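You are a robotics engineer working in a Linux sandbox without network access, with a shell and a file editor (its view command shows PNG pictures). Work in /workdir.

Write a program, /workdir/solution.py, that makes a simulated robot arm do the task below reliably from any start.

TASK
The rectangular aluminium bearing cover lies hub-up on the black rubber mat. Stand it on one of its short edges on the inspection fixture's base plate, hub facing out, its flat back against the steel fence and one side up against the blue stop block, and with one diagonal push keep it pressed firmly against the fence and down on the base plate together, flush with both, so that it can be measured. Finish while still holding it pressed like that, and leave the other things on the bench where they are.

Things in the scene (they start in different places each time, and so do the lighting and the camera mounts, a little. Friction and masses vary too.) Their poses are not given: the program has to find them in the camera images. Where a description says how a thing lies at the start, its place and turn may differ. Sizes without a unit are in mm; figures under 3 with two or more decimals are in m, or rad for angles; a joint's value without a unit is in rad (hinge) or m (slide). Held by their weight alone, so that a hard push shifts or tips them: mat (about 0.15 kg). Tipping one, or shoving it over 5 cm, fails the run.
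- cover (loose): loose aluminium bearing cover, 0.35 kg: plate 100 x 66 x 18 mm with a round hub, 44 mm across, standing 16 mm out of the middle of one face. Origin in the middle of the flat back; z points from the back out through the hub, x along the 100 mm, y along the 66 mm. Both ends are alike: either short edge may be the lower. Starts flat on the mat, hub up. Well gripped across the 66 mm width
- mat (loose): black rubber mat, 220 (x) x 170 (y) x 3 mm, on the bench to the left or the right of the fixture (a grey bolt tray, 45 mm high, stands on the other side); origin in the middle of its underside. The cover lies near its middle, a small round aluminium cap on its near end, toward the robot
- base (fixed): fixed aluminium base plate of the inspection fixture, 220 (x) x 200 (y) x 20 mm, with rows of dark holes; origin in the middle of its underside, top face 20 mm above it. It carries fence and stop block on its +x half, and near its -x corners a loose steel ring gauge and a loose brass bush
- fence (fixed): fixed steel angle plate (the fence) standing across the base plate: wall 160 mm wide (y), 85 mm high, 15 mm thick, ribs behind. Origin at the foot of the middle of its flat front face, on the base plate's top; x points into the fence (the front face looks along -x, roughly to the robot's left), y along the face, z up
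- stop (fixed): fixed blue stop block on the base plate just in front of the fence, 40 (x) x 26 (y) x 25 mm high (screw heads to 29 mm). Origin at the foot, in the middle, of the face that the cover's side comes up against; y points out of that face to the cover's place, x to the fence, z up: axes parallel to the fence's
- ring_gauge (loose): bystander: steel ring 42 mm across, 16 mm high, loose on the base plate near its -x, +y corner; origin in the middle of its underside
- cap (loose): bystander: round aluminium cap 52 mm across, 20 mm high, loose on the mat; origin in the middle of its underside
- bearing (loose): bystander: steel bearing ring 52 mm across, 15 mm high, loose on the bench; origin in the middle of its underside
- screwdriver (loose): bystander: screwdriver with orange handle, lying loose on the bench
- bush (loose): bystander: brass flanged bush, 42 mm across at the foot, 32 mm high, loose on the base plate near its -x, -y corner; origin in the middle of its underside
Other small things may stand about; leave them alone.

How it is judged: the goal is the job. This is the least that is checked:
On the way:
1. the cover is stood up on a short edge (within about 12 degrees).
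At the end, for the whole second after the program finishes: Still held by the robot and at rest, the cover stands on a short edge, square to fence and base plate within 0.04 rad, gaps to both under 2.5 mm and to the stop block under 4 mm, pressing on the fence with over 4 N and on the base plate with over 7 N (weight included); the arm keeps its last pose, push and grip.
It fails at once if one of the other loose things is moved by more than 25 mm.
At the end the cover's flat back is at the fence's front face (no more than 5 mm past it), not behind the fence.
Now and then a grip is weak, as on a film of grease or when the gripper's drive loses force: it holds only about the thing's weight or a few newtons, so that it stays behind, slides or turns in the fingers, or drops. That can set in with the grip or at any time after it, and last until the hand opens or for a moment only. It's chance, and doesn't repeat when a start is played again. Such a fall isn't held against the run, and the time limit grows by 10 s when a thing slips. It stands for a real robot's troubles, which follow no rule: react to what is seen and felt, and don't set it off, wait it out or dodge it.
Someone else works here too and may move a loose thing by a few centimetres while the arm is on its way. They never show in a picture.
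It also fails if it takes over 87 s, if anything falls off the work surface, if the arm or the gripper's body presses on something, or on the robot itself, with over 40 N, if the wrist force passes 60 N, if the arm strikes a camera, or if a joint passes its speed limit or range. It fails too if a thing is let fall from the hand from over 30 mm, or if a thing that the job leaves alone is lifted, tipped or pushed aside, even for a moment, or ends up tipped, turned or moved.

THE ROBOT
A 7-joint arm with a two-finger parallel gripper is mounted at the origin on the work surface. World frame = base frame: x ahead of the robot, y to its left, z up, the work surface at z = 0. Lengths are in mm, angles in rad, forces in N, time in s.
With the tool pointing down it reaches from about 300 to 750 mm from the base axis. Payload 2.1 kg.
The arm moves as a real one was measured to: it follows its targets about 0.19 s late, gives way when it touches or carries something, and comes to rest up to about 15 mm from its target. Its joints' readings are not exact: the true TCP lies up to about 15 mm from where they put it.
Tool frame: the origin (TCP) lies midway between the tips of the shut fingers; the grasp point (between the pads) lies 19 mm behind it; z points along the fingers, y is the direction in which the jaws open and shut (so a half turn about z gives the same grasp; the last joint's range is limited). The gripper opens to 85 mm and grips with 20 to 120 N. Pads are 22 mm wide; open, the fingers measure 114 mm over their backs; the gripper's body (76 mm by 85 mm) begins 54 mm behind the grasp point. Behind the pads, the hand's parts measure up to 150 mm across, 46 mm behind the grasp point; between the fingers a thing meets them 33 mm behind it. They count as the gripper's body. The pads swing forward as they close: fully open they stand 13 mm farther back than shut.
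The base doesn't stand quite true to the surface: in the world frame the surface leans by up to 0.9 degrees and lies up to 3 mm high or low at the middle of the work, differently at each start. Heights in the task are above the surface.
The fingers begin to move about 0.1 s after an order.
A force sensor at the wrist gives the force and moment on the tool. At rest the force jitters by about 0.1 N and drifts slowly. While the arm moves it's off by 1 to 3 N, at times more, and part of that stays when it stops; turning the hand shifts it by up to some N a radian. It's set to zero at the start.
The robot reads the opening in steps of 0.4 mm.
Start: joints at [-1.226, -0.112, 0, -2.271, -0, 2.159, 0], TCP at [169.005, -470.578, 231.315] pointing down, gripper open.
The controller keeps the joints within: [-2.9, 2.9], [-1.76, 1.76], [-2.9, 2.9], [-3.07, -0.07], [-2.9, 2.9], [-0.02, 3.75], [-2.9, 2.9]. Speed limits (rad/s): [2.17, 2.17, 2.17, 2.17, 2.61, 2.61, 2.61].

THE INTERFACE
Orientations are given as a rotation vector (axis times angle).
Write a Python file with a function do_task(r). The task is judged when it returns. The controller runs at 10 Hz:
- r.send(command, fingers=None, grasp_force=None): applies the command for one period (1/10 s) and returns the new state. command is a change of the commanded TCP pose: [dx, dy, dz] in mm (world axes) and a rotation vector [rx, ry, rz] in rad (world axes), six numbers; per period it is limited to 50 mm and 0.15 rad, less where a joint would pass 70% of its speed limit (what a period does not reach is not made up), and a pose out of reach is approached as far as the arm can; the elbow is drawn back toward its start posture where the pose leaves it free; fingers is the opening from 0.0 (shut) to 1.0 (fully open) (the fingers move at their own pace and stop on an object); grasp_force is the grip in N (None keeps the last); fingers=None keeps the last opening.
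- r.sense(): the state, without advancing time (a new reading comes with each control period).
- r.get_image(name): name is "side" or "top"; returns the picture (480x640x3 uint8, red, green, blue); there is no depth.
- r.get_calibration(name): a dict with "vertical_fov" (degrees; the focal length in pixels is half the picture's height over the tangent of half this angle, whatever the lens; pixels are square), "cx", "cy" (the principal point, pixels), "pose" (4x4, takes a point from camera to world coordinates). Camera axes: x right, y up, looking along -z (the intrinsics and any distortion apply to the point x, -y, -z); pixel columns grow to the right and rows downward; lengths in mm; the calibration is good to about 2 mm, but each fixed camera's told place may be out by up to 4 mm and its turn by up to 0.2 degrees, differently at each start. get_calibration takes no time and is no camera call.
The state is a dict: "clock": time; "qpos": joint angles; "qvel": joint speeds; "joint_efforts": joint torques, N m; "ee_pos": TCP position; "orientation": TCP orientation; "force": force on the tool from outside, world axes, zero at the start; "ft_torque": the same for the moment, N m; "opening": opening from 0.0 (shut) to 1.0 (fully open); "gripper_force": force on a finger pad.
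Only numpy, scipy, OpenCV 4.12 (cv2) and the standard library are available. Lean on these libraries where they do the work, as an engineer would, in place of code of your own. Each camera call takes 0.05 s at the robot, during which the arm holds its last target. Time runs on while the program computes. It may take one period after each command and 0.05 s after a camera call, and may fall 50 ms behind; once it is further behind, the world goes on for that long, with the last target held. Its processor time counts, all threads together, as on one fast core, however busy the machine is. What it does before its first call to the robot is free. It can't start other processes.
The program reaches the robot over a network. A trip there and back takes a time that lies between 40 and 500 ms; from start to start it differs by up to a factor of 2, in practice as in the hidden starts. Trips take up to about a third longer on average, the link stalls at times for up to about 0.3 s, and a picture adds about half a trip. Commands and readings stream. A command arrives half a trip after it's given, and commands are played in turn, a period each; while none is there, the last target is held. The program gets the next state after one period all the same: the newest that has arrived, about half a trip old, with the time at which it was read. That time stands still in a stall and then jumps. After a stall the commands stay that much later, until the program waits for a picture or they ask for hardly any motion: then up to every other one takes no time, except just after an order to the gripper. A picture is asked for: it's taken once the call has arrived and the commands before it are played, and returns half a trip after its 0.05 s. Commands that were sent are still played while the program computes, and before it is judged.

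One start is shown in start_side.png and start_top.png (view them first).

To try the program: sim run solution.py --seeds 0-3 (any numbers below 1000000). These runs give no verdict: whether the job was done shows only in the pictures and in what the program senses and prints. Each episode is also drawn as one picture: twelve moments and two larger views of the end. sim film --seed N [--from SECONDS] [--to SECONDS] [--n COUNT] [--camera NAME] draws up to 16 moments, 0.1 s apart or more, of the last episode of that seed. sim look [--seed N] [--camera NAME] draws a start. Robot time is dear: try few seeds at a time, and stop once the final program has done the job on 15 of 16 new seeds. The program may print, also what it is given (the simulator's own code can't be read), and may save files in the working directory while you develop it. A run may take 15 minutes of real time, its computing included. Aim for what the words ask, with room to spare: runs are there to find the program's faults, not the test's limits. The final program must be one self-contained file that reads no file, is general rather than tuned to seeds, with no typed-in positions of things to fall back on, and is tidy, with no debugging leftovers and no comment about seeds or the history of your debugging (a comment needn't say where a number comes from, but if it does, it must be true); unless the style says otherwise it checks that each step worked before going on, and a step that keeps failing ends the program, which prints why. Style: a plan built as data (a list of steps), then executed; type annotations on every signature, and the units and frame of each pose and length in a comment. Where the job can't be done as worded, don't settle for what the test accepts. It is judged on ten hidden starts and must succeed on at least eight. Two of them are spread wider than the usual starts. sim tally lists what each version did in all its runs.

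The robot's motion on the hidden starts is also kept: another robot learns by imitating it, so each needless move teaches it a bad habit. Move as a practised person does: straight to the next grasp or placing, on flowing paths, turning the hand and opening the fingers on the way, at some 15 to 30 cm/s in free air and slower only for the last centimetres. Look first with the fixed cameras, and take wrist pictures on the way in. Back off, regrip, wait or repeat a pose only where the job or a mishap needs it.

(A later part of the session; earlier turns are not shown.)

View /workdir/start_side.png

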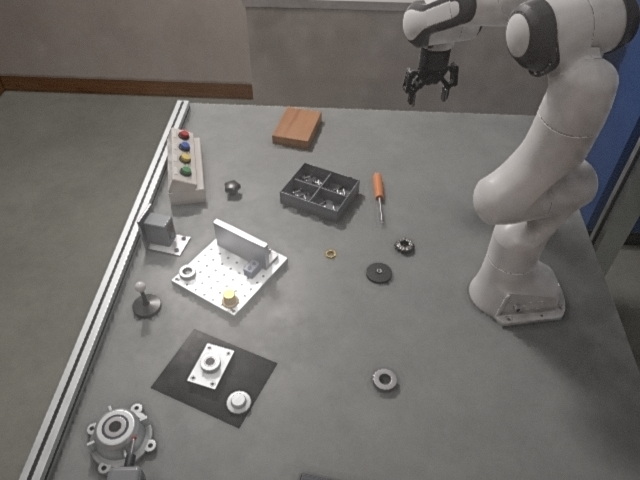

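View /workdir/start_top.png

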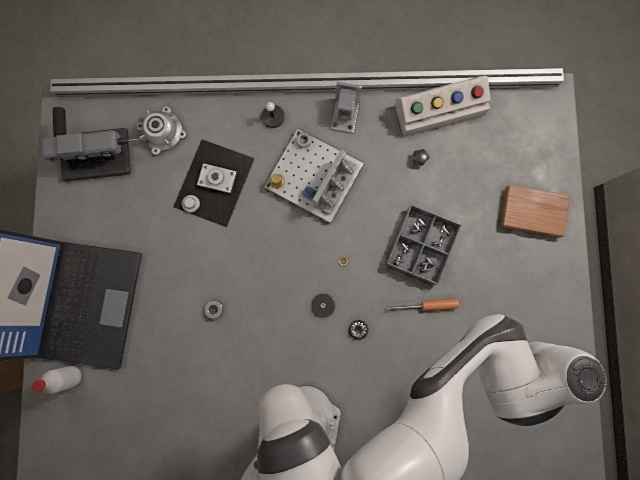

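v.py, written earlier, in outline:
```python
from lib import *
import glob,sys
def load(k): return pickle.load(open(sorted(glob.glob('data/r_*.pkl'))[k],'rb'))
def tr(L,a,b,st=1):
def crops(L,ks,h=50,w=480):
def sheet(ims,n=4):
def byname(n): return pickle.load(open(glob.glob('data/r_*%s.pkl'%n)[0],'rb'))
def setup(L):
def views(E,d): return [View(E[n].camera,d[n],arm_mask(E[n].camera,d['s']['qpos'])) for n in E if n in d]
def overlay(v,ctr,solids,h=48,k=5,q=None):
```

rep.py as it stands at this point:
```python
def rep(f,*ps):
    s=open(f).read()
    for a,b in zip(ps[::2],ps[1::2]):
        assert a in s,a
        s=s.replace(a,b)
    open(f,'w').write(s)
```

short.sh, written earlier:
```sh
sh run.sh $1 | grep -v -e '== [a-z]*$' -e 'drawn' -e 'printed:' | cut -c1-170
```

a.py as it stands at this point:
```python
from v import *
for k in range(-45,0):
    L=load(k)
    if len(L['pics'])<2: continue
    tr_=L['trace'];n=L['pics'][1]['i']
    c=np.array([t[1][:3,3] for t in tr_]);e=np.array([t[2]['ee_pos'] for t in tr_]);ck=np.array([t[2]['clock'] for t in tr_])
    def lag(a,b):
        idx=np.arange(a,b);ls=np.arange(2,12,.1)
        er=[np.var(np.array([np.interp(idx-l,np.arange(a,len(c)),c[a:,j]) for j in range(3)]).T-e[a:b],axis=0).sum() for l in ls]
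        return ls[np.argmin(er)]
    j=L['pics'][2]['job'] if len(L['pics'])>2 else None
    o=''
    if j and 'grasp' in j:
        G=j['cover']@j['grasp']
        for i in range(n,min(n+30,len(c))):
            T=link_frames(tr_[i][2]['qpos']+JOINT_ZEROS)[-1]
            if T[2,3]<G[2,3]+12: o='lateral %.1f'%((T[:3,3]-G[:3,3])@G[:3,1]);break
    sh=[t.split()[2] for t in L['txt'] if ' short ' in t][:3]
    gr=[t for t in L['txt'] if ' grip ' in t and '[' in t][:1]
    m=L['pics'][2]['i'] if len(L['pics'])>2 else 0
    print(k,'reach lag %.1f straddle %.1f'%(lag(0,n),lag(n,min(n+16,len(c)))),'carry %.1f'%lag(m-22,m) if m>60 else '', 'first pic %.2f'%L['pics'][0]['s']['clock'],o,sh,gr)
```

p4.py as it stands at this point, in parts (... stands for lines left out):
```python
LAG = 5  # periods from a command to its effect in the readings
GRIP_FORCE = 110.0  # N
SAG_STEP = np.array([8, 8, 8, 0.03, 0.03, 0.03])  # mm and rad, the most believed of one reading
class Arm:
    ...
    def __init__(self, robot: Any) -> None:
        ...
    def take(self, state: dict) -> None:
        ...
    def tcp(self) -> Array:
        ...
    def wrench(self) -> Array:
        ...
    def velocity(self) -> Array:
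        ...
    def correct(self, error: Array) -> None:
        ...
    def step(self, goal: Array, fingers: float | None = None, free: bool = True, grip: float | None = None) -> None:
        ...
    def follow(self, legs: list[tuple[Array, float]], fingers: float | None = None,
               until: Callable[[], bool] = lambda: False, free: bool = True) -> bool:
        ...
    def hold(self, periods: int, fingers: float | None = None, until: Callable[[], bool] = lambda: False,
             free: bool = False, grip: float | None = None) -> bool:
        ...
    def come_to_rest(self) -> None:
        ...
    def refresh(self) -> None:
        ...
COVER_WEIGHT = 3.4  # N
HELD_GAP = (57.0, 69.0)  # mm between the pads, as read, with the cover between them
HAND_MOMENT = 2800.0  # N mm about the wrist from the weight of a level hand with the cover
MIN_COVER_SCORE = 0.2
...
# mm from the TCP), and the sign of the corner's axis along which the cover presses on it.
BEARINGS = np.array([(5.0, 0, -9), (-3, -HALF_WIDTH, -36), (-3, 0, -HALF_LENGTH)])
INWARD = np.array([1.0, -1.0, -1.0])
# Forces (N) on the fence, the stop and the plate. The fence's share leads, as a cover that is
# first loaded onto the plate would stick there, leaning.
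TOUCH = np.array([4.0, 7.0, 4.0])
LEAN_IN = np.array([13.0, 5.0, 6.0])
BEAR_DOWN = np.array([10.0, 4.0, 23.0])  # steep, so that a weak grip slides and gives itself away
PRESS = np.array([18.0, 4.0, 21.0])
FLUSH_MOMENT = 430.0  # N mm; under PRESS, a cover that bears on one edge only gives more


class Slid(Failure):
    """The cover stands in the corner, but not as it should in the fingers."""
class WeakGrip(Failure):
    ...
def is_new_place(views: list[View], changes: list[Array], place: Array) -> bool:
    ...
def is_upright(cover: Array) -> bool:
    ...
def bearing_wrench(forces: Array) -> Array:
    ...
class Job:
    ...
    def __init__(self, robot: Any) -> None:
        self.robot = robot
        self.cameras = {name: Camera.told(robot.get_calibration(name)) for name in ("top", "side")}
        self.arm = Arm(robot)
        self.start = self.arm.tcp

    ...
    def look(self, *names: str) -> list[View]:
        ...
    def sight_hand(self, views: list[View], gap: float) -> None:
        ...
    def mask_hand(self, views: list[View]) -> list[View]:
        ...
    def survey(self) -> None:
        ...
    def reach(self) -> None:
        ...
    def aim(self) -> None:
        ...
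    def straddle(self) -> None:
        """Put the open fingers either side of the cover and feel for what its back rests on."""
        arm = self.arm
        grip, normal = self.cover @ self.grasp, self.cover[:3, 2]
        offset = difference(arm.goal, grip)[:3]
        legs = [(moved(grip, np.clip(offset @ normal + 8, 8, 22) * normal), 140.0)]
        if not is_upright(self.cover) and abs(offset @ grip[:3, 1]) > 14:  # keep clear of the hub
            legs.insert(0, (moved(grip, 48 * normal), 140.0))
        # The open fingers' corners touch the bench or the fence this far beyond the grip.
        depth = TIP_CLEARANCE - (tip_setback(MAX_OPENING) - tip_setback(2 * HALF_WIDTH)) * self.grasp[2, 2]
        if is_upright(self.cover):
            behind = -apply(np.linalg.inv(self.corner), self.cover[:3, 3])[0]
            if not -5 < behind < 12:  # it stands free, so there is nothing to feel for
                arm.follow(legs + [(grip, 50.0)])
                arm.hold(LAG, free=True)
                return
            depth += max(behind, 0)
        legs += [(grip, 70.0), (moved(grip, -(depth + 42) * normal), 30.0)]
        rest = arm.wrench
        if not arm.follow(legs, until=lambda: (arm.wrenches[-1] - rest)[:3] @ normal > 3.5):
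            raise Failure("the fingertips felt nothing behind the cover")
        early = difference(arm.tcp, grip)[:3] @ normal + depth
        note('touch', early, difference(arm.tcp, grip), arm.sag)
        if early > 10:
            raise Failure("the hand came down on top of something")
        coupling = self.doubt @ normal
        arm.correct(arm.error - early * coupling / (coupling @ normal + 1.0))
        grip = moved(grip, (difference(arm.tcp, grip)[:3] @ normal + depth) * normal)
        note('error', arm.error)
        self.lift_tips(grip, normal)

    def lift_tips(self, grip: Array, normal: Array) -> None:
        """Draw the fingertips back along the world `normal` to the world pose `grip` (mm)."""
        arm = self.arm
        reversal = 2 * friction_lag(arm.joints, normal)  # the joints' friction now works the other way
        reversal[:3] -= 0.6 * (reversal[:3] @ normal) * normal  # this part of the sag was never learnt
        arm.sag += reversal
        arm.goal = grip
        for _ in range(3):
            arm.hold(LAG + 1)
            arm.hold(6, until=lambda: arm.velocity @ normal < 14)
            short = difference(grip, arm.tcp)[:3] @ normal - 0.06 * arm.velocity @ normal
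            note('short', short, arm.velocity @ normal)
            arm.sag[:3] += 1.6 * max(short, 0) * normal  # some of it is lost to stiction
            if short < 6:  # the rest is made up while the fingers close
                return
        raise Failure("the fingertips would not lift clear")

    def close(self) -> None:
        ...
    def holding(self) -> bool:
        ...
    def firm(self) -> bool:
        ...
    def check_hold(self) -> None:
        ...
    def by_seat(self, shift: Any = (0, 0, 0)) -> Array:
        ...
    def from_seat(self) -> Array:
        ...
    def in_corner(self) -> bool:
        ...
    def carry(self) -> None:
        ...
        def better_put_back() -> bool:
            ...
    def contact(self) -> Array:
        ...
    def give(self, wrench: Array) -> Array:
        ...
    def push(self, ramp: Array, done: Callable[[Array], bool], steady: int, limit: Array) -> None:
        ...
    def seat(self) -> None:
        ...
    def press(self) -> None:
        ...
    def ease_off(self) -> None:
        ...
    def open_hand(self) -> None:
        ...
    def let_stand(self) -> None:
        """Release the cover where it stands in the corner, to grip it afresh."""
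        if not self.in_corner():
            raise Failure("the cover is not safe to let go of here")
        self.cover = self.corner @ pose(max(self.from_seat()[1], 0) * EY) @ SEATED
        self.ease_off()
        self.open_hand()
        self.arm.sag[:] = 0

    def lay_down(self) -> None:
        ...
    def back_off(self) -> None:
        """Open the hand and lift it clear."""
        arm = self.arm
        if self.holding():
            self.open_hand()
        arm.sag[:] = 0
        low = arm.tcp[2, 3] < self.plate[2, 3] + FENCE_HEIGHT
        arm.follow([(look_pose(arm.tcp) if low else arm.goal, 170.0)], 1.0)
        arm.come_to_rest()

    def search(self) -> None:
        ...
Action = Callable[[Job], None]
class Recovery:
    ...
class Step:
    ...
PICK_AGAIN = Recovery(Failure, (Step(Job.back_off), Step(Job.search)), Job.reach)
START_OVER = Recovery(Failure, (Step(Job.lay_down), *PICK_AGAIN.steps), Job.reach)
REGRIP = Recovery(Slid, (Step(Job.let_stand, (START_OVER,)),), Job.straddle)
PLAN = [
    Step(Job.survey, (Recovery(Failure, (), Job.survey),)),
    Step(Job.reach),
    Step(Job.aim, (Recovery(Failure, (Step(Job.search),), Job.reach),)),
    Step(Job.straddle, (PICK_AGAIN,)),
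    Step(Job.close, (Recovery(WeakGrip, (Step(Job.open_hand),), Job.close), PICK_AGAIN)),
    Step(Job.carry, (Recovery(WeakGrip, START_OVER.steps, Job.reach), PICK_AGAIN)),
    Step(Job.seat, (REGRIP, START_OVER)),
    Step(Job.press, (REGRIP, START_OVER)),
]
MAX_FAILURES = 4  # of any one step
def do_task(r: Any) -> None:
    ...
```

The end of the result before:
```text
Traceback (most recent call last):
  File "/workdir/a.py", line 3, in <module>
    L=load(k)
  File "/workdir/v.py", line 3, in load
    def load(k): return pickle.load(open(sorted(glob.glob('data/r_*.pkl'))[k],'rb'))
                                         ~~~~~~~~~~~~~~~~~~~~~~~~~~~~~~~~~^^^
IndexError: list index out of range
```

```bash
cd /workdir && sed -i "s/range(-45,0)/range(-len(glob.glob('data\/r_*.pkl')),0)/" a.py && python3 a.py
```

```text
Traceback (most recent call last):
  File "/workdir/a.py", line 14, in <module>
    G=j['cover']@j['grasp']
      ~~~~~~~~~~^~~~~~~~~~~
ValueError: matmul: Input operand 1 does not have enough dimensions (has 0, gufunc core with signature (n?,k),(k,m?)->(n?,m?) requires 1)
```

```bash
cd /workdir && sed -i "s/if j and 'grasp' in j:/if j and 'held' in j and isinstance(j.get('grasp'),np.ndarray):/" a.py && python3 a.py
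```

```text
-36 reach lag 5.2 straddle 5.2 carry 4.6 first pic 0.74  [] ['10.4 grip 62.67 127.03 [-0.61 -2.62  0.13 -0.   -0.   -0.  ]']
-35 reach lag 4.5 straddle 4.5 carry 3.9 first pic 0.67  [] ['7.3 grip 62.67 123.49 [4.95 3.96 1.97] [-0.98 -1.19 -0.09]']
-34 reach lag 5.3 straddle 5.8 carry 5.0 first pic 0.79  [] ['8.0 grip 62.67 125.11 [3.88 0.07 1.63] [-1.02 -1.29 -0.03]']
-33 reach lag 5.1 straddle 5.2 carry 4.5 first pic 0.74  [] ['8.1 grip 62.27 124.32 [4.27 2.04 2.66] [-0.54 -0.82 -0.79]']
-32 reach lag 4.8 straddle 4.9 carry 3.6 first pic 0.89 lateral -1.5 [] ['10.3 grip 62.27 123.69 [-9.17 -1.2   3.42 -0.49  2.08  0.9 ]']
-31 reach lag 5.7 straddle 6.1 carry 4.8 first pic 0.95 lateral -2.6 [] ['10.2 grip 62.67 118.48 [-6.92  4.22  1.05  1.48  1.14  0.39]']
-30 reach lag 7.1 straddle 6.6 carry 4.9 first pic 1.23 lateral 1.3 [] ['9.4 grip 62.27 123.26 [ 1.28  1.26  2.69  0.75 -0.31 -0.42]']
-29 reach lag 5.8 straddle 6.0 carry 5.2 first pic 0.89 lateral -0.3 [] ['8.0 grip 62.67 123.07 [ 4.6   2.63  0.27  0.12 -0.95 -0.62]']
-28 reach lag 5.9 straddle 5.9 carry 5.1 first pic 0.89 lateral -0.7 [] ['7.9 grip 61.88 119.42 [ 0.55  1.56  5.54  0.03 -0.49 -0.98]']
-27 reach lag 7.1 straddle 6.6 carry 4.9 first pic 1.23 lateral 1.4 [] ['9.2 grip 62.27 123.08 [-0.32 -0.03  3.46  0.41 -0.   -0.3 ]']
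-26 reach lag 4.6 straddle 5.1 carry 3.5 first pic 0.89 lateral -1.0 [] ['9.9 grip 63.06 127.20 [-5.4   0.53 -1.11  0.26  0.98  1.89]']
-25 reach lag 5.6 straddle 5.8 carry 5.0 first pic 0.95 lateral -2.4 [] ['10.2 grip 62.67 125.59 [-3.54  2.54 -0.52  0.39  0.69 -0.58]']
-24 reach lag 6.3 straddle 5.1 carry 4.7 first pic 0.79 lateral 3.7 [] ['10.0 grip 63.06 125.30 [ 0.98  2.95 -0.56  0.93  0.12  0.18]']
-23 reach lag 5.5 straddle 5.7 carry 5.7 first pic 0.91 lateral -1.9 [] ['9.2 grip 62.67 126.95 [-2.81  2.95  0.66  0.3   1.25 -0.55]']
-22 reach lag 6.0 straddle 6.4 carry 4.9 first pic 1.03 lateral 1.3 [] ['8.6 grip 62.67 123.47 [ 0.73  2.37  2.69  0.49  1.8  -1.42]']
-21 reach lag 4.5 straddle 4.4 carry 3.8 first pic 0.69 lateral 7.0 [] ['9.7 grip 62.67 126.16 [-0.71  4.26 -0.51  1.19  0.17 -0.01]']
-20 reach lag 4.8 straddle 4.9 carry 3.3 first pic 0.73 lateral 1.1 [] ['9.4 grip 63.06 126.32 [ 1.2   1.68 -0.93  0.56 -0.12 -1.62]']
-19 reach lag 5.1 straddle 5.5 carry 4.0 first pic 0.70 lateral 3.4 [] ['9.9 grip 63.85 86.75 [ 0.82  0.9  -1.76  1.05 -0.44  0.88]']
-18 reach lag 6.5 straddle 6.4 carry 6.6 first pic 1.07  [] ['9.3 grip 63.06 128.38 [-0.11  1.62 -3.4   0.84  0.31 -0.17]']
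-17 reach lag 5.1 straddle 5.6 carry 4.9 first pic 0.76 lateral 2.5 [] ['8.9 grip 62.67 125.90 [-0.58  0.45  0.78  0.49  0.49 -0.73]']
-16 reach lag 6.2 straddle 6.3 carry 5.1 first pic 1.07 lateral 1.6 ['3.79'] ['9.3 grip 63.06 127.81 [-0.24  1.7  -2.23  0.81  0.38 -0.16]']
-15 reach lag 4.8 straddle 5.2 carry 3.3 first pic 0.73 lateral 0.6 ['1.94'] ['9.4 grip 62.67 126.69 [ 0.98  1.57 -1.1   0.49 -0.03 -1.64]']
-14 reach lag 5.1 straddle 5.6 carry 4.5 first pic 0.76 lateral 1.6 ['0.30'] ['8.9 grip 62.67 126.24 [-0.15 -0.05  0.98  0.36  0.42 -0.76]']
-13 reach lag 4.8 straddle 6.7 carry 4.5 first pic 0.67 lateral -3.5 ['4.29'] ['9.9 grip 63.06 127.24 [-0.14  3.55  0.39  0.78  0.57 -1.02]']
-12 reach lag 5.1 straddle 5.1 carry 4.7 first pic 0.83 lateral 8.9 ['0.66'] ['8.5 grip 62.67 124.62 [-0.    2.86  1.18  0.59  0.62  0.18]']
-11 reach lag 6.1 straddle 6.1 carry 3.5 first pic 0.94 lateral 0.7 ['3.08'] ['11.0 grip 63.06 124.77 [ 0.98  1.56 -1.71  1.31  0.18 -1.02]']
-10 reach lag 6.3 straddle 6.7 carry 4.5 first pic 1.04 lateral -8.2 ['2.40'] ['10.9 grip 65.03 37.85 [-1.88  1.29 -2.62  0.31  0.24  0.06]']
-9 reach lag 7.5 straddle 6.5 carry 4.8 first pic 1.11 lateral 2.9 ['5.23'] ['11.5 grip 63.06 127.15 [-0.56  2.13 -1.04  0.87  0.   -0.35]']
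-8 reach lag 5.1 straddle 4.7 carry 6.2 first pic 0.83 lateral 4.1 ['0.64', '-0.94'] ['8.8 grip 62.67 125.18 [-0.66  1.75  1.34 -0.28  0.66 -1.02]']
-7 reach lag 6.0 straddle 6.1 carry 3.5 first pic 0.94 lateral -0.1 ['3.89', '0.27'] ['10.9 grip 63.06 124.21 [ 1.44  2.28 -0.65  1.51  0.07 -0.97]']
-6 reach lag 4.8 straddle 5.2 carry 4.1 first pic 0.73 lateral 0.5 ['2.02', '-0.49'] ['9.4 grip 62.67 124.83 [ 1.21  1.52 -0.71  0.5  -0.12 -1.63]']
-5 reach lag 6.4 straddle 6.7 carry 6.1 first pic 1.04 lateral -8.2 ['2.39', '-0.17', '0.37'] ['11.0 grip 63.06 124.20 [-0.2   1.85 -0.33  0.55 -0.29 -0.14]']
Traceback (most recent call last):
  File "/workdir/a.py", line 21, in <module>
    print(k,'reach lag %.1f straddle %.1f'%(lag(0,n),lag(n,min(n+16,len(c)))),'carry %.1f'%lag(m-22,m) if m>60 else '', 'first pic %.2f'%L['pics'][0]['s']['clock'],o,sh,gr)
                                            ~~~^^^^^
  File "/workdir/a.py", line 9, in lag
    er=[np.var(np.array([np.interp(idx-l,np.arange(a,len(c)),c[a:,j]) for j in range(3)]).T-e[a:b],axis=0).sum() for l in ls]
                                                             ~^^^^^^
IndexError: too many indices for array: array is 1-dimensional, but 2 were indexed
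```

```bash
cd /workdir && cat > a.py <<'E'
from v import *
import re
for k in range(-26,0):
    L=load(k)
    if len(L['pics'])<3: continue
    tr_=L['trace'];n=L['pics'][1]['i']
    h=[t for t in L['txt'] if ' hand [' in t][0];err=np.array(h.split('[')[1].split(']')[0].split(),float)
    G=tr_[n+11][0];o=[]
    for i in range(n,n+22):
        T=moved(link_frames(tr_[i][2]['qpos']+JOINT_ZEROS)[-1],err)
        if 8<T[2,3]<60:o.append('%d:%.0f'%(T[2,3],(T[:3,3]-G[:3,3])@G[:3,1]))
    print(k,err,' '.join(o))
E
python3 a.py
```

```text
-26 [ 5.36 -1.73  0.02] 55:5 44:4 34:4 22:3 16:2 16:2
-25 [-0.3   1.56  1.59] 53:-3 45:-3 34:-4 24:-4 14:-4 11:-3
-24 [-0.47 -1.03 -0.13] 54:5 46:5 35:6 27:6 19:5 14:4
-23 [-2.46  1.56 -0.33] 59:-4 53:-4 45:-4 35:-5 30:-5 16:-5 8:-4
-22 [-2.17  1.17  2.92] 51:3 41:2 31:3 20:4 14:4 8:4
-21 [ 4.22  1.52 -5.76] 57:1 57:1 57:1 57:1 57:0 55:0 49:1 40:3 32:4 22:5 15:5 9:4
-20 [-1.31  1.34 -1.25] 58:1 50:0 41:-0 30:-1 21:-0 17:-0
-19 [-3.67 -4.86 -1.92] 54:3 47:3 35:3 27:3 18:2 11:1
-18 [ 2.85 -0.72 -4.5 ] 55:-1 47:-2 37:-2 29:-2 23:-1 18:-1 8:-1
-17 [-0.66  3.17 -1.34] 58:0 53:0 45:0 35:0 22:0 14:1 10:1 8:1
-16 [ 2.65 -0.44 -3.45] 59:0 54:-1 47:-1 37:-2 28:-2 25:-2 18:-1 12:-1
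-15 [-0.47  0.99 -0.89] 53:0 44:-0 34:-1 23:-1 17:-0 12:-0
-14 [-0.09  1.33 -1.54] 58:1 52:1 45:0 35:0 23:0 14:1 11:1
-13 [-1.28 -0.83  0.39] 58:-4 51:-5 40:-5 29:-5 19:-5 14:-4
-12 [ 0.14 -3.2   1.75] 51:3 41:5 33:6 25:7 18:7 12:6 8:5
-11 [-1.09 -0.16 -3.19] 55:-1 52:-1 39:-1 29:-1 23:-0 15:2 12:2 9:3
-10 [ 4.51 -0.77 -2.16] 54:1 48:-1 35:-3 26:-4 20:-4 16:-4 9:-3
-9 [ 1.13  4.68 -3.61] 59:2 54:2 43:3 38:3 28:4 17:3 10:2
-8 [ 0.33 -2.75  1.18] 57:-1 51:-2 51:-2 38:-0 27:1 21:2 15:3 11:4 9:5
-7 [-1.04 -0.36 -3.35] 55:-2 52:-2 39:-2 29:-1 23:-1 14:1 12:1 9:2
-6 [-0.53  0.89 -0.83] 54:0 45:-0 34:-1 25:-1 16:-0 13:-0
-5 [ 4.51 -0.79 -2.15] 55:1 48:-1 36:-3 26:-4 20:-4 17:-4 9:-3
Traceback (most recent call last):
  File "/workdir/a.py", line 7, in <module>
    h=[t for t in L['txt'] if ' hand [' in t][0];err=np.array(h.split('[')[1].split(']')[0].split(),float)
      ~~~~~~~~~~~~~~~~~~~~~~~~~~~~~~~~~~~~~~~^^^
IndexError: list index out of range
```

```bash
cd /workdir && python3 - <<'E'
from rep import rep
rep('p4.py',
"""            legs.insert(0, (moved(grip, 48 * normal), 140.0))
""","""            legs.insert(0, (moved(grip, 48 * normal), 140.0))
        # Unless the hand carries on the way it came, the joints' friction shifts it sideways.
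        detour = np.linalg.norm(difference(arm.goal, look_pose(grip))[:2])
        if offset @ normal > 15 and (self.backed_off or detour > 12):
            arm.follow(legs)
            arm.hold(LAG, free=True)
            arm.hold(15, free=True, until=lambda: abs(difference(arm.tcp, grip)[:3] @ grip[:3, 1]) < 2.5)
            note('lined', detour, difference(arm.tcp, grip)[:3] @ grip[:3, 1])
            legs = []
""",
"""        for _ in range(3):
            arm.hold(LAG + 1)
            arm.hold(6, until=lambda: arm.velocity @ normal < 14)
            short = difference(grip, arm.tcp)[:3] @ normal - 0.06 * arm.velocity @ normal
            note('short', short, arm.velocity @ normal)
            arm.sag[:3] += 1.6 * max(short, 0) * normal  # some of it is lost to stiction
            if short < 6:  # the rest is made up while the fingers close
                return
""","""
        def shortfall() -> float:
            return max(0.0, (difference(grip, arm.tcp)[:3] - 0.06 * arm.velocity) @ normal)

        for _ in range(3):
            arm.hold(LAG + 1)
            arm.hold(6, until=lambda: arm.velocity @ normal < 14 and shortfall() < 6)
            short = shortfall()
            note('short', short, arm.velocity @ normal)
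            arm.sag[:3] += (short + min(0.6 * short, 2.0)) * normal  # some of it is lost to stiction
            if short < 6:  # the rest is made up while the fingers close
                return
""",
"""        self.start = self.arm.tcp
""","""        self.start = self.arm.tcp  # world pose, mm
        self.backed_off = False  # whether the hand has had to retreat from the cover
""",
"""            self.open_hand()
        arm.sag[:] = 0
        low""","""            self.open_hand()
        arm.sag[:] = 0
        self.backed_off = True
        low""",
"# steep, so that a weak grip slides and gives itself away","# steep, so that the fence's friction can't hold the cover up")
E
cat >> dev.py <<'E'
_ST={'done':False,'on':False}
def cur(): return [l for l in LOG['txt'] if '==' in l][-1].split()[-1]
_firm=Job.firm
def firm(self):
    if cur()=='carry' and not _ST['done'] and self.arm.goal[2,3]>60: _ST['done']=True;return False
    if cur()=='press' and not _ST['on'] and self.contact()[2]>15: _ST['on']=True;return False
    return _firm(self)
Job.firm=firm
E
sh short.sh 22-23; cp dev.py dev_inj2.py; cp dev0.py dev.py
```

```text
seed 22: ran (89.59 s, 1.2 s of it while the program computed)
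  peaks (forces smoothed over 0.04 s; joint_speed as a share of its limit): {'wrist_N': 28.53, 'joint_speed': 0.45}
    Trouble at 'carry': the grip gave way on lifting; recovering.
    Trouble at 'carry': the grip gave way on lifting; recovering.
    Trouble at 'carry': the grip gave way on lifting; recovering.
    Trouble at 'press': the grip gave way under the push; recovering.
    The cover is held pressed into the corner.
    data/r_1799216413249941247
1.4 cover 0.76 [492.37 267.8    1.39] corner [461.7  -58.62  19.28]
1.5 plan 40.00 [8.24 8.27 8.37] [1.56 0.89] 0.36 [-0.2   0.59  0.49 -2.15  0.79  2.51  0.87] [ 0.36  0.48 -0.14 -2.06 -0.75  1.94  2.54]
7.9 hand [ 0.03 -1.61  1.97] [1.06 2.16 2.94]
8.0 cover 0.73 [ 0.04 -0.11  0.   -0.   -0.   -0.  ]
9.8 touch 0.89 [-0.47  0.42 -9.08  0.01  0.    0.  ] [ 7.67  5.19 -3.47  0.01 -0.02 -0.  ]
9.8 error [ 0.09 -2.02  1.18]
11.1 short 6.66 -2.03
12.1 short 0.00 9.77
12.9 grip 62.27 122.91 [ 2.73  3.71  2.99  1.03 -0.48 -0.09]
13.3 FAIL the grip gave way on lifting
13.3 == lay_down
16.5 == back_off
20.3 search 0.69 [495.73 263.62  -0.12] [0.01 0.   1.  ]
20.3 plan 40.00 [5.75 5.93 5.96] [1.04 0.9 ] 0.37 [-0.04  0.55  0.32 -2.14  0.93  2.46  0.8 ] [ 0.4   0.49 -0.19 -2.07 -0.73  1.95  2.53]
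22.4 hand [ 0.07 -2.3   1.98] [1.07 2.17 2.84]
22.4 cover 0.69 [ 0.04 -0.15  0.   -0.    0.   -0.  ]
25.1 lined 0.14 2.27
26.6 touch 2.06 [-0.16  0.35 -7.91  0.   -0.    0.  ] [ 7.2   7.24 -2.24  0.02 -0.02 -0.01]
26.6 error [ 0.23 -3.33  0.15]
27.8 short 6.08 0.33
28.8 short 0.00 3.87
29.6 grip 62.27 122.15 [ 0.8   4.4   4.48  1.22  0.33 -0.77]
30.2 FAIL the grip gave way on lifting
30.2 == lay_down
34.4 == back_off
37.7 search 0.71 [488.17 262.26  -0.07] [0.01 0.   1.  ]
37.7 plan 40.00 [5.82 6.   6.03] [1.08 0.9 ] 0.37 [-0.04  0.54  0.32 -2.16  0.93  2.45  0.78] [ 0.39  0.49 -0.18 -2.07 -0.73  1.95  2.53]
39.7 hand [ 0.17 -2.63  1.51] [1.06 2.19 2.91]
39.7 cover 0.71 [-0.11 -0.06  0.   -0.   -0.   -0.  ]
42.5 lined 0.78 2.35
44.2 touch 1.59 [-0.05  0.29 -8.38  0.   -0.    0.  ] [ 6.95  7.83 -2.95  0.02 -0.02 -0.01]
44.2 error [ 0.29 -3.4   0.08]
45.4 short 6.44 -0.49
46.1 short 5.33 11.41
46.9 grip 62.67 96.73 [-1.22  4.17  4.95  0.91  0.28 -0.62]
47.5 FAIL the grip gave way on lifting
47.5 == lay_down
51.2 == back_off
55.1 search 0.67 [473.53 255.63   0.03] [0.01 0.   1.  ]
55.1 plan 40.00 [6.01 6.16 6.18] [1.14 0.9 ] 0.37 [-0.02  0.51  0.29 -2.21  0.98  2.45  0.74] [ 0.39  0.49 -0.17 -2.07 -0.74  1.95  2.53]
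57.2 hand [ 0.14 -2.28  1.13] [1.02 1.81 2.47]
57.2 cover 0.68 [-0.14 -0.04  0.    0.   -0.    0.  ]
59.5 lined 1.15 2.28
61.1 touch 1.08 [-0.45  0.52 -8.89  0.   -0.    0.  ] [ 6.68  7.94 -3.74  0.01 -0.02 -0.  ]
61.1 error [ 0.17 -2.66  0.2 ]
62.2 short 6.91 0.87
63.2 short 0.00 2.90
64.2 grip 62.27 122.73 [ 0.27  3.98  3.89  1.13 -0.19 -0.5 ]
68.2 hand [-4.09  1.94 -0.79] [1.61 1.52 4.54]
70.4    4 [ -3.6   4.5   4.5 285.4 279.8 142. ] [-1.57 -3.28 -2.74  0.07 -1.9  -0.02]
70.9    4 [ -4.2   5.4   4.5 104.2 302.4  49.7] [-1.38 -3.39 -2.73  0.25 -2.13  0.31]
71.4    9 [ -6.    5.6   5.1  63.3 298.8  81.8] [-0.94 -3.47 -2.64  0.37 -2.3   0.47]
71.7 seated [-0.56 -3.5  -2.62  0.44 -2.41  0.56]
72.1    4 [ -12.5    4.4    7.3 -172.9  321.4  269. ] [-0.48 -3.51 -2.6   0.51 -2.48  0.67]
72.6    9 [ -13.3    4.3    9.9 -136.4  308.1  235.3] [-0.47 -3.58 -2.78  0.48 -2.5   0.87]
72.8 FAIL the grip gave way under the push
72.8 == let_stand
76.1 touch 3.30 [ 0.19 -6.93  2.69 -0.04 -0.01 -0.  ] [ 0.45 -2.02  3.75  0.01  0.   -0.01]
76.1 error [-5.27 -0.23  0.9 ]
77.2 short 0.62 -0.41
78.0 grip 62.67 124.80 [ 2.48 -0.31  2.22 -2.01 -0.27  0.03]
81.4    4 [  -2.5    6.8    5.5  408.   186.7 -115.5] [ 0.5  -3.39  0.08 -1.96 -1.85 -1.24]
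81.9    9 [  -5.     6.7    6.4  398.9  262.8 -186. ] [ 1.31 -3.56  0.06 -1.73 -1.96 -1.5 ]
82.2 seated [ 1.81 -3.76 -0.02 -1.31 -1.98 -1.92]
82.6    4 [ -12.3    5.1    7.1  238.8  271.8 -395.7] [ 1.91 -3.85 -0.05 -1.09 -1.99 -2.12]
83.1    9 [ -13.2    4.4    9.4  256.3  257.4 -387.8] [ 1.99 -4.25 -0.37 -0.49 -1.87 -2.58]
83.6    14 [ -11.5    5.9   18.8 -119.6  225.4 -533.7] [ 1.75 -4.37 -0.7  -0.25 -1.33 -2.49]
84.1    19 [ -15.     5.2   20.5 -230.2  205.6 -493.1] [ 1.96 -4.36 -0.66 -0.21 -1.32 -2.55]
84.6    24 [ -19.     4.1   21.9 -412.8  213.3 -584.3] [ 2.18 -4.34 -0.64 -0.17 -1.32 -2.64]
85.1    29 [ -20.7    3.6   22.3 -447.5  209.9 -632.4] [ 2.33 -4.31 -0.61 -0.15 -1.31 -2.69]
85.6    34 [ -21.     4.8   22.2 -433.9  152.2 -600.8] [ 2.45 -4.45 -0.65 -0.11 -0.94 -3.28]
86.1    39 [ -19.8    4.5   22.9 -481.7  117.1 -313.8] [ 2.44 -4.51 -0.7  -0.06 -0.58 -3.83]
86.6    44 [ -18.7    3.8   22.4 -162.    18.5  146. ] [ 2.38 -4.55 -0.72 -0.23 -0.36 -4.02]
87.0 pressed [-18.    3.6  21.  190.8  12.7 368.4] [ 2.37 -4.54 -0.72 -0.37 -0.26 -4.07]
87.8 held [-17.7   3.7  20.  362.6 -45.8 391.5] [ 2.39 -4.55 -0.69 -0.43 -0.22 -4.09]
seed 23: ran (45.03 s, 0.68 s of it while the program computed)
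  peaks (forces smoothed over 0.04 s; joint_speed as a share of its limit): {'wrist_N': 26.88, 'joint_speed': 0.45}
    Trouble at 'carry': the grip gave way on lifting; recovering.
    Trouble at 'press': the grip gave way under the push; recovering.
    The cover is held pressed into the corner.
    data/r_1799216344025834518
1.1 cover 0.68 [ 660.93 -263.17    5.53] corner [540.78 -18.92  21.03]
1.1 plan 28.00 [ 9.21  9.47 10.2 ] [0.89 1.31] 0.71 [-0.8   0.74  0.41 -1.9   0.39  2.91 -1.23] [ 0.43  0.98 -0.23 -1.29 -0.53  1.44 -0.67]
5.1 hand [-4.36 -1.    0.12] [2.   3.88 3.5 ]
5.1 cover 0.62 [ 0.26 -0.16  0.    0.   -0.   -0.01]
6.8 touch 5.56 [-0.63  2.35 -5.17  0.01 -0.   -0.  ] [ 7.85 -4.54  1.85 -0.01 -0.02 -0.  ]
6.8 error [-3.19 -3.91 -5.01]
7.6 short 0.06 12.56
8.2 grip 62.67 118.41 [-4.07  2.21  0.38  0.29  1.36 -0.06]
8.8 FAIL the grip gave way on lifting
8.8 == lay_down
12.6 == back_off
15.7 search 0.62 [ 652.59 -263.91    4.03] [-0.    0.01  1.  ]
15.8 plan 28.00 [ 7.85  8.25 10.11] [0.77 1.31] 0.71 [-0.8   0.72  0.4  -1.93  0.45  2.93 -1.25] [ 0.43  0.98 -0.23 -1.29 -0.53  1.44 -0.67]
17.3 hand [-4.42 -2.72 -1.5 ] [1.99 3.76 3.42]
17.4 cover 0.63 [-0.16  0.28 -0.   -0.    0.    0.  ]
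19.9 lined 1.46 -2.28
21.2 touch 4.54 [-0.35  0.95 -6.19  0.   -0.   -0.  ] [ 8.27 -4.08 -0.64 -0.02 -0.02  0.01]
21.2 error [-3.46 -5.18 -5.66]
22.0 short 3.80 8.12
22.6 grip 62.67 126.01 [-3.39  3.3   0.57  1.04  0.62 -0.01]
26.7 hand [-4.34 -3.9  -3.52] [1.94 1.79 4.44]
28.9    4 [  -1.9    6.7    4.5   35.6  190.6 -187.4] [ 3.76 -1.86 -1.55  0.02 -1.67  1.45]
29.3    9 [  -8.6    6.8    6.4  -87.7  203.5 -386.9] [ 4.47 -1.92 -1.48  0.25 -1.44  0.91]
29.5 seated [ 4.68 -1.92 -1.44  0.3  -1.31  0.69]
29.9    4 [ -13.     6.2    6.7 -192.1   73.1 -163. ] [ 4.67 -1.95 -1.38  0.42 -1.2   0.55]
30.4    9 [ -13.1    6.4   13.9 -322.2  153.3 -286.7] [ 4.5  -2.11 -1.83  0.43 -1.14  0.65]
30.5 FAIL the grip gave way under the push
30.5 == let_stand
33.7 touch -2.35 [ -5.59 -11.87  -0.29  -0.02  -0.    -0.  ] [-2.59  1.11  4.41  0.01  0.01 -0.  ]
33.7 error [-2.99 -2.44 -5.17]
34.5 short 4.02 9.38
35.2 grip 63.06 126.01 [ 2.01 -0.89  0.29 -0.48  0.66  0.52]
38.3    4 [ -2.3   7.8   6.8 488.7 232.7 -49.6] [ 2.9  -1.77 -0.1  -0.86 -1.27 -1.69]
38.8    9 [ -6.7   6.6   8.1 445.  472.1 123.1] [ 4.06 -1.69  0.05 -0.82 -1.42 -1.81]
39.1 seated [ 4.27 -1.6   0.1  -0.78 -1.43 -1.84]
39.5    4 [-11.8   4.4   7.2 312.7 386.6 297.7] [ 4.31 -1.53  0.17 -0.73 -1.3  -1.81]
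40.0    9 [-12.2   3.6  11.6 236.3 417.3 261.9] [ 4.28 -1.6  -0.27 -0.7  -0.95 -1.54]
40.5    14 [ -12.2    4.6   20.1  -30.1  445.6 -233.8] [ 4.17 -1.7  -0.59 -0.65 -0.78 -1.12]
41.0    19 [ -15.5    5.2   21.5 -121.   374.2 -469.4] [ 4.33 -1.69 -0.53 -0.63 -0.76 -1.12]
41.5    24 [ -18.1    5.3   22.5 -142.6  397.5 -537. ] [ 4.46 -1.7  -0.55 -0.64 -0.79 -1.12]
42.0    29 [ -18.8    4.5   22.3 -106.1  391.5 -454.5] [ 4.47 -1.67 -0.52 -0.64 -0.78 -1.13]
42.5    34 [ -19.5    3.3   21.2  -57.9  350.2 -334.5] [ 4.53 -1.58 -0.41 -0.62 -0.76 -1.15]
42.6 pressed [ -19.7    3.3   21.   -61.9  345.  -347. ] [ 4.5  -1.58 -0.4  -0.62 -0.76 -1.15]
43.4 held [ -19.8    3.    20.8  -43.   346.5 -305.1] [ 4.57 -1.56 -0.41 -0.62 -0.77 -1.15]
2 run
```

```bash
cd /workdir && cat > a.py <<'E'
from v import *
L=byname('413249941247')
for a,b in((12.5,14.5),(29.2,32.5),(46.5,49.5),(63.9,65.5)):
    tr(L,a,b);print()
E
python3 a.py
```

```text
12.64 goal [492.4 268.    5.9] tcp [506.  264.4   8. ] [ 1.6  3.6 -0. ] F [-0.4  0.1  0. ] [-1.12 -0.27 -0.01] gap 85.1 gf 0
12.75 goal [492.4 268.    5.9] tcp [506.  264.3   7.9] [ 1.7  3.6 -0.1] F [-0.2 -0.  -0.1] [-1.12 -0.29 -0.01] gap 83.6 gf 0
12.85 goal [492.4 268.    5.9] tcp [505.  264.4   7.9] [ 1.6  3.4 -0.2] F [-4.5 -4.3  4.7] [-1.35  0.98  1.09] gap 70.6 gf 3
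12.95 goal [492.4 268.    5.9] tcp [504.8 262.3  10.3] [ 1.6  3.3 -0.2] F [-0.3 -0.9 -2.1] [-1.78 -0.34  0.13] gap 62.3 gf 123
13.04 goal [492.4 267.7   8. ] tcp [504.7 261.2   9.9] [ 1.7  3.2 -0.1] F [-0.1 -0.3 -3.7] [-1.78 -0.44  0.01] gap 62.3 gf 123
13.12 goal [492.7 266.8  13.3] tcp [503.6 261.1   9.3] [ 1.8  3.1 -0.2] F [-0.5  0.   0. ] [-1.27 -0.09  0.19] gap 62.3 gf 122
13.26 goal [493.  265.2  22.8] tcp [503.1 261.4   9. ] [ 1.9  3.  -0.3] F [-0.  -0.  -2.5] [-1.57 -0.49 -0.08] gap 63.9 gf 66
13.36 goal [493.  265.2  22.9] tcp [503.1 261.4   9. ] [ 1.8  3.  -0.3] F [-0.1 -0.4 -0.3] [-1.25 -0.4   0.01] gap 63.9 gf 63
13.42 goal [493.  265.3  23.1] tcp [503.1 261.4   9. ] [ 1.7  3.  -0.3] F [-0.1 -0.7 -0.3] [-1.33 -0.39  0.03] gap 63.9 gf 63
13.52 goal [493.  265.3  23.4] tcp [503.1 261.4   9. ] [ 1.6  3.  -0.3] F [ 0.1 -0.6 -0.1] [-1.32 -0.38  0.02] gap 63.9 gf 63
13.65 goal [493.  265.3  23.6] tcp [503.1 261.4   9.1] [ 1.5  3.  -0.3] F [-0.3 -0.7 -2.2] [-1.65 -0.38  0.03] gap 63.9 gf 63
13.74 goal [493.  265.4  23.8] tcp [503.1 261.7   9.5] [ 1.4  2.9 -0.3] F [-0.5  0.2 -3.5] [-1.75 -0.4   0.05] gap 63.9 gf 63
13.86 goal [493.  265.4  23.8] tcp [503.1 262.7  13. ] [ 1.1  2.6 -0.3] F [-0.8  1.1 -3.7] [-1.62 -0.34  0.09] gap 63.9 gf 57
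13.96 goal [493.  265.4  23.1] tcp [504.  263.3  17.4] [ 0.9  2.7 -0.2] F [-0.4  0.2 -2.6] [-1.57 -0.35  0.05] gap 63.9 gf 49
14.06 goal [493.  265.4  21.5] tcp [504.6 263.6  20. ] [ 0.9  2.8 -0.2] F [-0.4  0.5 -3.5] [-1.62 -0.39  0.05] gap 63.5 gf 57
14.16 goal [493.  265.4  18.6] tcp [504.4 263.7  20.8] [ 1.1  2.8 -0.2] F [-0.3  0.4 -3. ] [-1.62 -0.46 -0.04] gap 63.1 gf 64
14.16 goal [493.  265.4  14.8] tcp [504.4 263.7  20.8] [ 1.1  2.8 -0.2] F [-0.3  0.4 -3. ] [-1.62 -0.46 -0.04] gap 63.1 gf 64
14.23 goal [493.  265.4  10.3] tcp [504.4 263.7  20.8] [ 1.2  2.8 -0.1] F [-0.3  0.3 -3. ] [-1.61 -0.49 -0.06] gap 63.1 gf 64
14.46 goal [493.  265.4   5.8] tcp [504.3 263.6  20.6] [ 1.3  2.7 -0.1] F [ 0.2  0.4 -3.1] [-1.57 -0.5  -0.07] gap 63.1 gf 64

29.23 goal [495.7 263.8   4.5] tcp [509.4 262.9   8.7] [0.8 3.3 0.6] F [-0.3 -0.   0.2] [-1.13 -0.24  0.01] gap 85.1 gf 0
29.42 goal [495.7 263.8   4.5] tcp [508.9 263.    8.7] [0.7 3.2 0.5] F [-1.6 -1.1  1.8] [-1.    0.11  0.16] gap 74.1 gf 1
29.47 goal [495.7 263.8   4.5] tcp [507.3 263.    8.8] [0.7 3.  0.3] F [-3.6 -2.4  3. ] [-1.07  0.61  0.68] gap 67.0 gf 2
29.57 goal [495.7 263.8   4.5] tcp [508.2 261.4  11.6] [0.8 3.3 0.5] F [ 0.3 -0.5 -2.4] [-1.74 -0.41 -0.05] gap 62.3 gf 122
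29.70 goal [495.8 263.4   6.6] tcp [506.  261.1  10.3] [0.8 2.9 0.4] F [-0.1  0.4 -3.5] [-1.78 -0.36  0.02] gap 62.3 gf 122
29.70 goal [496.  262.6  11.9] tcp [506.  261.1  10.3] [0.8 2.9 0.4] F [-0.1  0.4 -3.5] [-1.78 -0.36  0.02] gap 62.3 gf 122
29.90 goal [496.4 261.   21.4] tcp [505.2 261.    9.8] [0.9 2.8 0.4] F [ 0.3  0.1 -1.2] [-1.28 -0.47 -0.08] gap 62.3 gf 123
29.98 goal [497.6 257.1  34.5] tcp [505.2 261.    9.8] [-0.3  2.5  0. ] F [ 0.1 -0.1 -1.5] [-1.41 -0.45 -0.06] gap 62.3 gf 123
30.12 goal [500.  250.3  50. ] tcp [505.2 261.    9.8] [-3.3  1.9 -0.9] F [ 0.1 -0.2 -1.3] [-1.37 -0.46 -0.06] gap 62.3 gf 123
30.22 goal [503.6 240.2  65.9] tcp [505.2 261.    9.8] [-8.7  0.9 -2.5] F [ 0.1 -0.1 -1.9] [-1.48 -0.47 -0.07] gap 62.3 gf 123
30.27 goal [503.3 241.2  64. ] tcp [505.2 261.    9.9] [-8.2  1.  -2.4] F [ 0.1  0.4 -3. ] [-1.56 -0.44 -0.05] gap 62.3 gf 122
30.37 goal [502.5 243.7  59.4] tcp [505.4 260.8  10.3] [-7.   1.2 -2.1] F [-0.6 -0.1 -3.9] [-1.82 -0.38  0.03] gap 62.3 gf 122
30.48 goal [501.  248.3  51. ] tcp [506.3 260.6  13.6] [-4.7  1.6 -1.6] F [-0.5 -0.2 -4.2] [-1.85 -0.36  0.05] gap 62.3 gf 122
30.61 goal [499.3 253.5  41.3] tcp [509.4 259.8  23.4] [-1.5  2.1 -0.8] F [-0.1  0.3 -5.1] [-1.78 -0.37  0.03] gap 62.3 gf 122
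30.70 goal [497.6 258.4  32.3] tcp [513.4 255.8  35. ] [2.4 2.8 0.3] F [-0.1  0.6 -4.8] [-1.66 -0.35  0.01] gap 62.3 gf 122
30.80 goal [496.5 261.4  26.7] tcp [518.4 247.6  50.2] [6.9 3.8 1.7] F [-0.1 -0.8 -3.1] [-1.71 -0.42 -0.04] gap 62.3 gf 122
30.88 goal [496.  262.8  24.2] tcp [520.3 244.   61.6] [8.9 4.6 2.5] F [-0.2 -0.3 -1.7] [-1.56 -0.38 -0.04] gap 62.3 gf 122
30.98 goal [495.9 263.   23.8] tcp [518.8 243.3  67.9] [9.3 5.1 2.6] F [-0.4 -0.3 -1.6] [-1.47 -0.34 -0.01] gap 62.3 gf 122
31.10 goal [495.9 263.   23.8] tcp [513.3 243.9  64.5] [9.5 4.2 2.2] F [ 0.3 -0.3 -2.1] [-1.55 -0.31  0.01] gap 62.3 gf 122
31.18 goal [495.9 263.   23.8] tcp [508.6 244.9  58.5] [9.3 3.2 1.7] F [-0.5 -0.8 -2.4] [-1.59 -0.29  0.04] gap 62.3 gf 122
31.28 goal [495.9 263.   23.8] tcp [503.3 247.3  49.3] [8.1 2.2 1. ] F [-0.3  0.  -3.1] [-1.6  -0.39  0.02] gap 62.3 gf 122
31.38 goal [495.9 263.   23.8] tcp [498.2 249.5  39.8] [6.7 1.2 0.2] F [-0.2  0.5 -4. ] [-1.7  -0.4   0.05] gap 62.3 gf 122
31.48 goal [495.9 263.   23.8] tcp [494.3 252.   31.3] [ 5.6  0.3 -0.4] F [-0.4 -0.7 -3.8] [-1.76 -0.43  0.05] gap 62.3 gf 122
31.58 goal [495.9 263.   23.8] tcp [492.3 253.9  26.5] [ 4.9 -0.2 -0.7] F [-0.2 -0.1 -4. ] [-1.75 -0.44  0.04] gap 62.3 gf 122
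31.65 goal [495.9 263.   23.1] tcp [492.3 254.7  25.6] [ 4.7 -0.3 -0.8] F [-0.4  0.1 -4.4] [-1.74 -0.46  0.02] gap 62.3 gf 122
31.74 goal [495.9 263.   21.5] tcp [493.2 255.4  26.2] [ 4.6 -0.1 -0.8] F [-0.2  0.  -3.8] [-1.71 -0.48  0.01] gap 62.3 gf 122
31.88 goal [495.9 263.   18.6] tcp [494.6 256.   27.2] [ 4.5  0.1 -0.7] F [-0.2 -0.  -3.4] [-1.7  -0.47  0.  ] gap 62.3 gf 122
31.98 goal [495.9 263.   14.8] tcp [495.1 256.   27.4] [ 4.4  0.2 -0.7] F [-0.1 -0.3 -3.7] [-1.71 -0.46  0.02] gap 62.3 gf 122
32.06 goal [495.9 263.   10.3] tcp [495.7 256.3  27.5] [ 4.3  0.4 -0.8] F [-0.5 -0.3 -3.4] [-1.72 -0.44  0.02] gap 62.3 gf 122
32.20 goal [495.9 263.    5.8] tcp [497.  257.7  26.6] [ 3.7  0.7 -0.9] F [-0.1 -0.2 -3.5] [-1.73 -0.46  0.02] gap 62.3 gf 122
32.29 goal [495.9 263.    1.3] tcp [497.6 258.6  25.6] [ 3.3  0.8 -1. ] F [-0.2 -0.1 -3.6] [-1.73 -0.46  0.  ] gap 62.3 gf 122
32.30 goal [495.9 263.   -3.2] tcp [497.7 258.6  25.5] [ 3.3  0.8 -1. ] F [-0.5 -0.1 -3.4] [-1.75 -0.47  0.  ] gap 62.3 gf 122
32.40 goal [495.9 263.   -7.7] tcp [497.9 259.1  24.2] [ 3.1  0.7 -1. ] F [-0.1 -0.3 -3.6] [-1.76 -0.45  0.01] gap 62.3 gf 122

46.58 goal [488.  262.5   4.5] tcp [502.1 262.3   9. ] [0.8 3.4 0.6] F [-0.2  0.3  0.1] [-1.12 -0.26  0.01] gap 85.1 gf 0
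46.77 goal [488.  262.5   4.5] tcp [501.6 262.3   8.8] [0.8 3.3 0.6] F [-0.2  0.4 -0.2] [-1.15 -0.26  0.01] gap 82.8 gf 0
46.88 goal [488.  262.5   4.5] tcp [500.5 262.4  10.5] [0.8 3.  0.4] F [-2.8 -2.4  2.2] [-1.22  0.47  0.65] gap 69.4 gf 2
46.92 goal [488.  262.5   4.5] tcp [499.8 262.3  12.1] [0.8 3.  0.3] F [-1.3 -0.9 -1.5] [-1.61 -0.04  0.33] gap 62.7 gf 97
46.99 goal [488.1 262.2   6.6] tcp [500.3 261.9  13.9] [1.  3.2 0.4] F [-0.4  0.4 -2.6] [-1.65 -0.39 -0.01] gap 61.9 gf 120
47.17 goal [488.3 261.3  11.9] tcp [499.4 262.   13.9] [1.  3.  0.4] F [ 0.4  0.5 -2.3] [-1.46 -0.39 -0.08] gap 61.9 gf 104
47.26 goal [488.7 259.7  21.4] tcp [499.4 262.1  13.9] [1.  3.  0.4] F [ 0.3  0.3 -1.9] [-1.46 -0.34 -0.04] gap 61.9 gf 104
47.36 goal [490.  255.9  34.5] tcp [499.3 262.1  13.9] [-0.2  2.7  0. ] F [-0.1  0.3 -2.5] [-1.57 -0.36  0.  ] gap 62.3 gf 89
47.48 goal [492.5 249.2  50. ] tcp [499.2 262.   13.8] [-3.2  2.1 -0.9] F [ 0.2  0.1 -2.8] [-1.59 -0.41 -0.07] gap 62.7 gf 83
47.59 goal [492.2 250.3  48.1] tcp [499.2 262.   13.9] [-2.9  2.2 -0.8] F [ 0.2  0.2 -2.8] [-1.58 -0.43 -0.08] gap 62.7 gf 83
47.69 goal [491.3 252.9  43.5] tcp [499.3 262.   14.1] [-2.   2.3 -0.6] F [-0.3  0.1 -3.3] [-1.68 -0.33  0.05] gap 62.7 gf 83
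47.79 goal [490.2 256.5  37.1] tcp [499.6 262.1  15.8] [-0.8  2.5 -0.3] F [-0.3  0.1 -4.3] [-1.82 -0.39  0.03] gap 61.1 gf 119
47.88 goal [489.  260.1  30.7] tcp [500.1 262.2  19.6] [ 0.4  2.7 -0.1] F [-0.4  0.7 -4.6] [-1.8  -0.38  0.03] gap 61.1 gf 119
47.88 goal [488.1 262.7  26.1] tcp [500.1 262.2  19.6] [1.2 2.9 0.1] F [-0.4  0.7 -4.6] [-1.8  -0.38  0.03] gap 61.1 gf 119
47.97 goal [487.8 263.7  24.3] tcp [501.3 261.1  25.9] [2.  2.9 0.2] F [-0.4  0.9 -4.4] [-1.75 -0.36  0.04] gap 61.1 gf 119
48.18 goal [487.8 263.7  24.3] tcp [506.4 253.   49.6] [4.5 3.8 1.1] F [ 0.3 -0.7 -2.3] [-1.64 -0.42 -0.04] gap 61.1 gf 119
48.29 goal [487.8 263.7  24.3] tcp [504.6 252.4  53. ] [4.7 3.9 1. ] F [-0.2  0.2 -2.1] [-1.56 -0.37 -0.01] gap 61.1 gf 119
48.37 goal [487.8 263.7  23.6] tcp [501.5 252.2  50.7] [4.8 3.3 0.8] F [ 0.1  0.2 -3.6] [-1.67 -0.42  0.  ] gap 61.1 gf 119
48.47 goal [487.8 263.7  22. ] tcp [496.6 252.5  45.4] [4.8 2.2 0.5] F [-0.3  0.  -3. ] [-1.69 -0.37  0.04] gap 61.1 gf 119
48.58 goal [487.8 263.7  19.1] tcp [491.7 253.5  38.3] [ 4.6  1.1 -0.2] F [-1.   0.4 -3.8] [-1.72 -0.42  0.05] gap 61.1 gf 119
48.69 goal [487.8 263.7  15.3] tcp [488.3 254.5  33.3] [ 4.4  0.3 -0.5] F [-0.3  0.1 -4.4] [-1.75 -0.43  0.04] gap 61.1 gf 119
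48.79 goal [487.8 263.7  10.8] tcp [487.  255.3  31.8] [ 4.4  0.  -0.7] F [-0.3  0.3 -3.8] [-1.74 -0.46  0.04] gap 61.1 gf 119
48.88 goal [487.8 263.7   6.3] tcp [486.8 255.6  31.8] [ 4.4 -0.  -0.8] F [-0.3  0.2 -3.6] [-1.71 -0.45  0.04] gap 61.1 gf 119
48.98 goal [487.8 263.7   1.8] tcp [486.8 255.8  31.9] [ 4.4 -0.  -0.7] F [-0.1  0.1 -3.1] [-1.71 -0.49  0.02] gap 61.1 gf 119
49.09 goal [487.8 263.7  -2.7] tcp [486.8 255.8  31.9] [ 4.3 -0.  -0.7] F [-0.   0.3 -3.6] [-1.7  -0.46  0.03] gap 61.1 gf 119
49.17 goal [487.8 263.7  -7.2] tcp [486.8 255.9  31.8] [ 4.3 -0.  -0.7] F [-0.2  0.3 -3.3] [-1.7  -0.48  0.02] gap 61.1 gf 119
49.27 goal [487.8 263.7 -11.7] tcp [486.4 256.1  31. ] [ 4.1 -0.1 -0.8] F [-0.2  0.3 -3.5] [-1.68 -0.49 -0.  ] gap 61.1 gf 119
49.39 goal [487.8 263.7 -16.2] tcp [484.7 256.4  28.2] [ 3.9 -0.4 -1. ] F [-0.7  0.1 -3.6] [-1.67 -0.49  0.02] gap 61.1 gf 119
49.48 goal [487.8 263.7 -20.1] tcp [483.6 256.2  24.9] [ 3.8 -0.5 -1.1] F [-0.6  0.1 -3.3] [-1.68 -0.48  0.  ] gap 61.1 gf 119

63.95 goal [473.3 255.9   4.6] tcp [486.4 255.5   8.5] [1.1 3.3 0.3] F [-0.2  0.2  0.2] [-1.12 -0.26  0.02] gap 77.3 gf 0
64.04 goal [473.3 255.9   4.6] tcp [484.1 255.3   8.4] [ 1.1  2.9 -0. ] F [ -2.1 -18.7  38.3] [1.58 0.77 0.56] gap 65.0 gf 31
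64.16 goal [473.3 255.9   4.6] tcp [485.3 253.6  11.1] [1.2 3.3 0.2] F [ 0.2  0.3 -3.1] [-1.72 -0.44 -0.02] gap 62.3 gf 123
64.26 goal [473.4 255.6   6.7] tcp [483.3 253.3  10. ] [1.3 2.9 0.1] F [ 0.1  0.3 -3.3] [-1.78 -0.39  0.03] gap 62.3 gf 123
64.32 goal [473.6 254.7  12. ] tcp [482.3 253.1   9.5] [1.3 2.8 0.1] F [ 1.2  0.3 -0.2] [-0.99 -0.83 -0.34] gap 62.3 gf 123
64.42 goal [474.  253.1  21.5] tcp [482.3 253.1   9.5] [1.3 2.8 0.1] F [ 0.5  0.1 -1.3] [-1.29 -0.52 -0.09] gap 62.3 gf 123
64.60 goal [475.3 249.5  34.4] tcp [482.3 253.1   9.5] [ 0.2  2.5 -0.3] F [ 0.4 -0.2 -1.5] [-1.44 -0.49 -0.06] gap 62.3 gf 123
64.70 goal [478.  243.2  49.7] tcp [482.3 253.1   9.5] [-2.7  1.9 -1.2] F [ 0.4 -0.1 -1.5] [-1.43 -0.5  -0.08] gap 62.3 gf 123
64.78 goal [482.1 234.2  65.1] tcp [482.3 253.1   9.4] [-7.8  0.9 -2.7] F [ 0.6 -0.1 -1.4] [-1.39 -0.5  -0.07] gap 62.3 gf 123
64.88 goal [487.1 223.1  80.3] tcp [482.3 253.1   9.5] [-14.4  -0.2  -4.8] F [ 0.4  0.1 -2.2] [-1.5  -0.49 -0.07] gap 62.3 gf 123
64.97 goal [492.3 210.8  95. ] tcp [482.3 253.    9.6] [-21.9  -1.4  -7.1] F [-0.   0.3 -3.2] [-1.6  -0.41  0.  ] gap 62.3 gf 123
65.03 goal [497.2 198.6 107.8] tcp [482.5 252.8  10.1] [-29.1  -2.4  -9.3] F [-0.5  0.  -4.1] [-1.83 -0.39  0.02] gap 62.3 gf 123
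65.17 goal [501.7 186.  117.9] tcp [484.4 252.6  16.6] [-35.8  -3.3 -11.5] F [ 0.   0.1 -4.7] [-1.81 -0.38  0.06] gap 62.3 gf 123
65.30 goal [506.1 172.7 124.8] tcp [489.5 249.7  30.4] [-41.6  -3.7 -13.3] F [-0.1  1.3 -5.1] [-1.67 -0.39  0.02] gap 62.3 gf 123
65.38 goal [510.1 158.6 129.1] tcp [494.2 243.7  42.6] [-46.8  -3.7 -14.8] F [-0.5  1.  -4. ] [-1.6  -0.36  0.02] gap 62.3 gf 123
65.47 goal [514.  143.6 131.8] tcp [500.  233.7  57.4] [-50.4  -3.4 -15.9] F [ 0.5  1.5 -4. ] [-1.56 -0.37 -0.01] gap 62.3 gf 123
```

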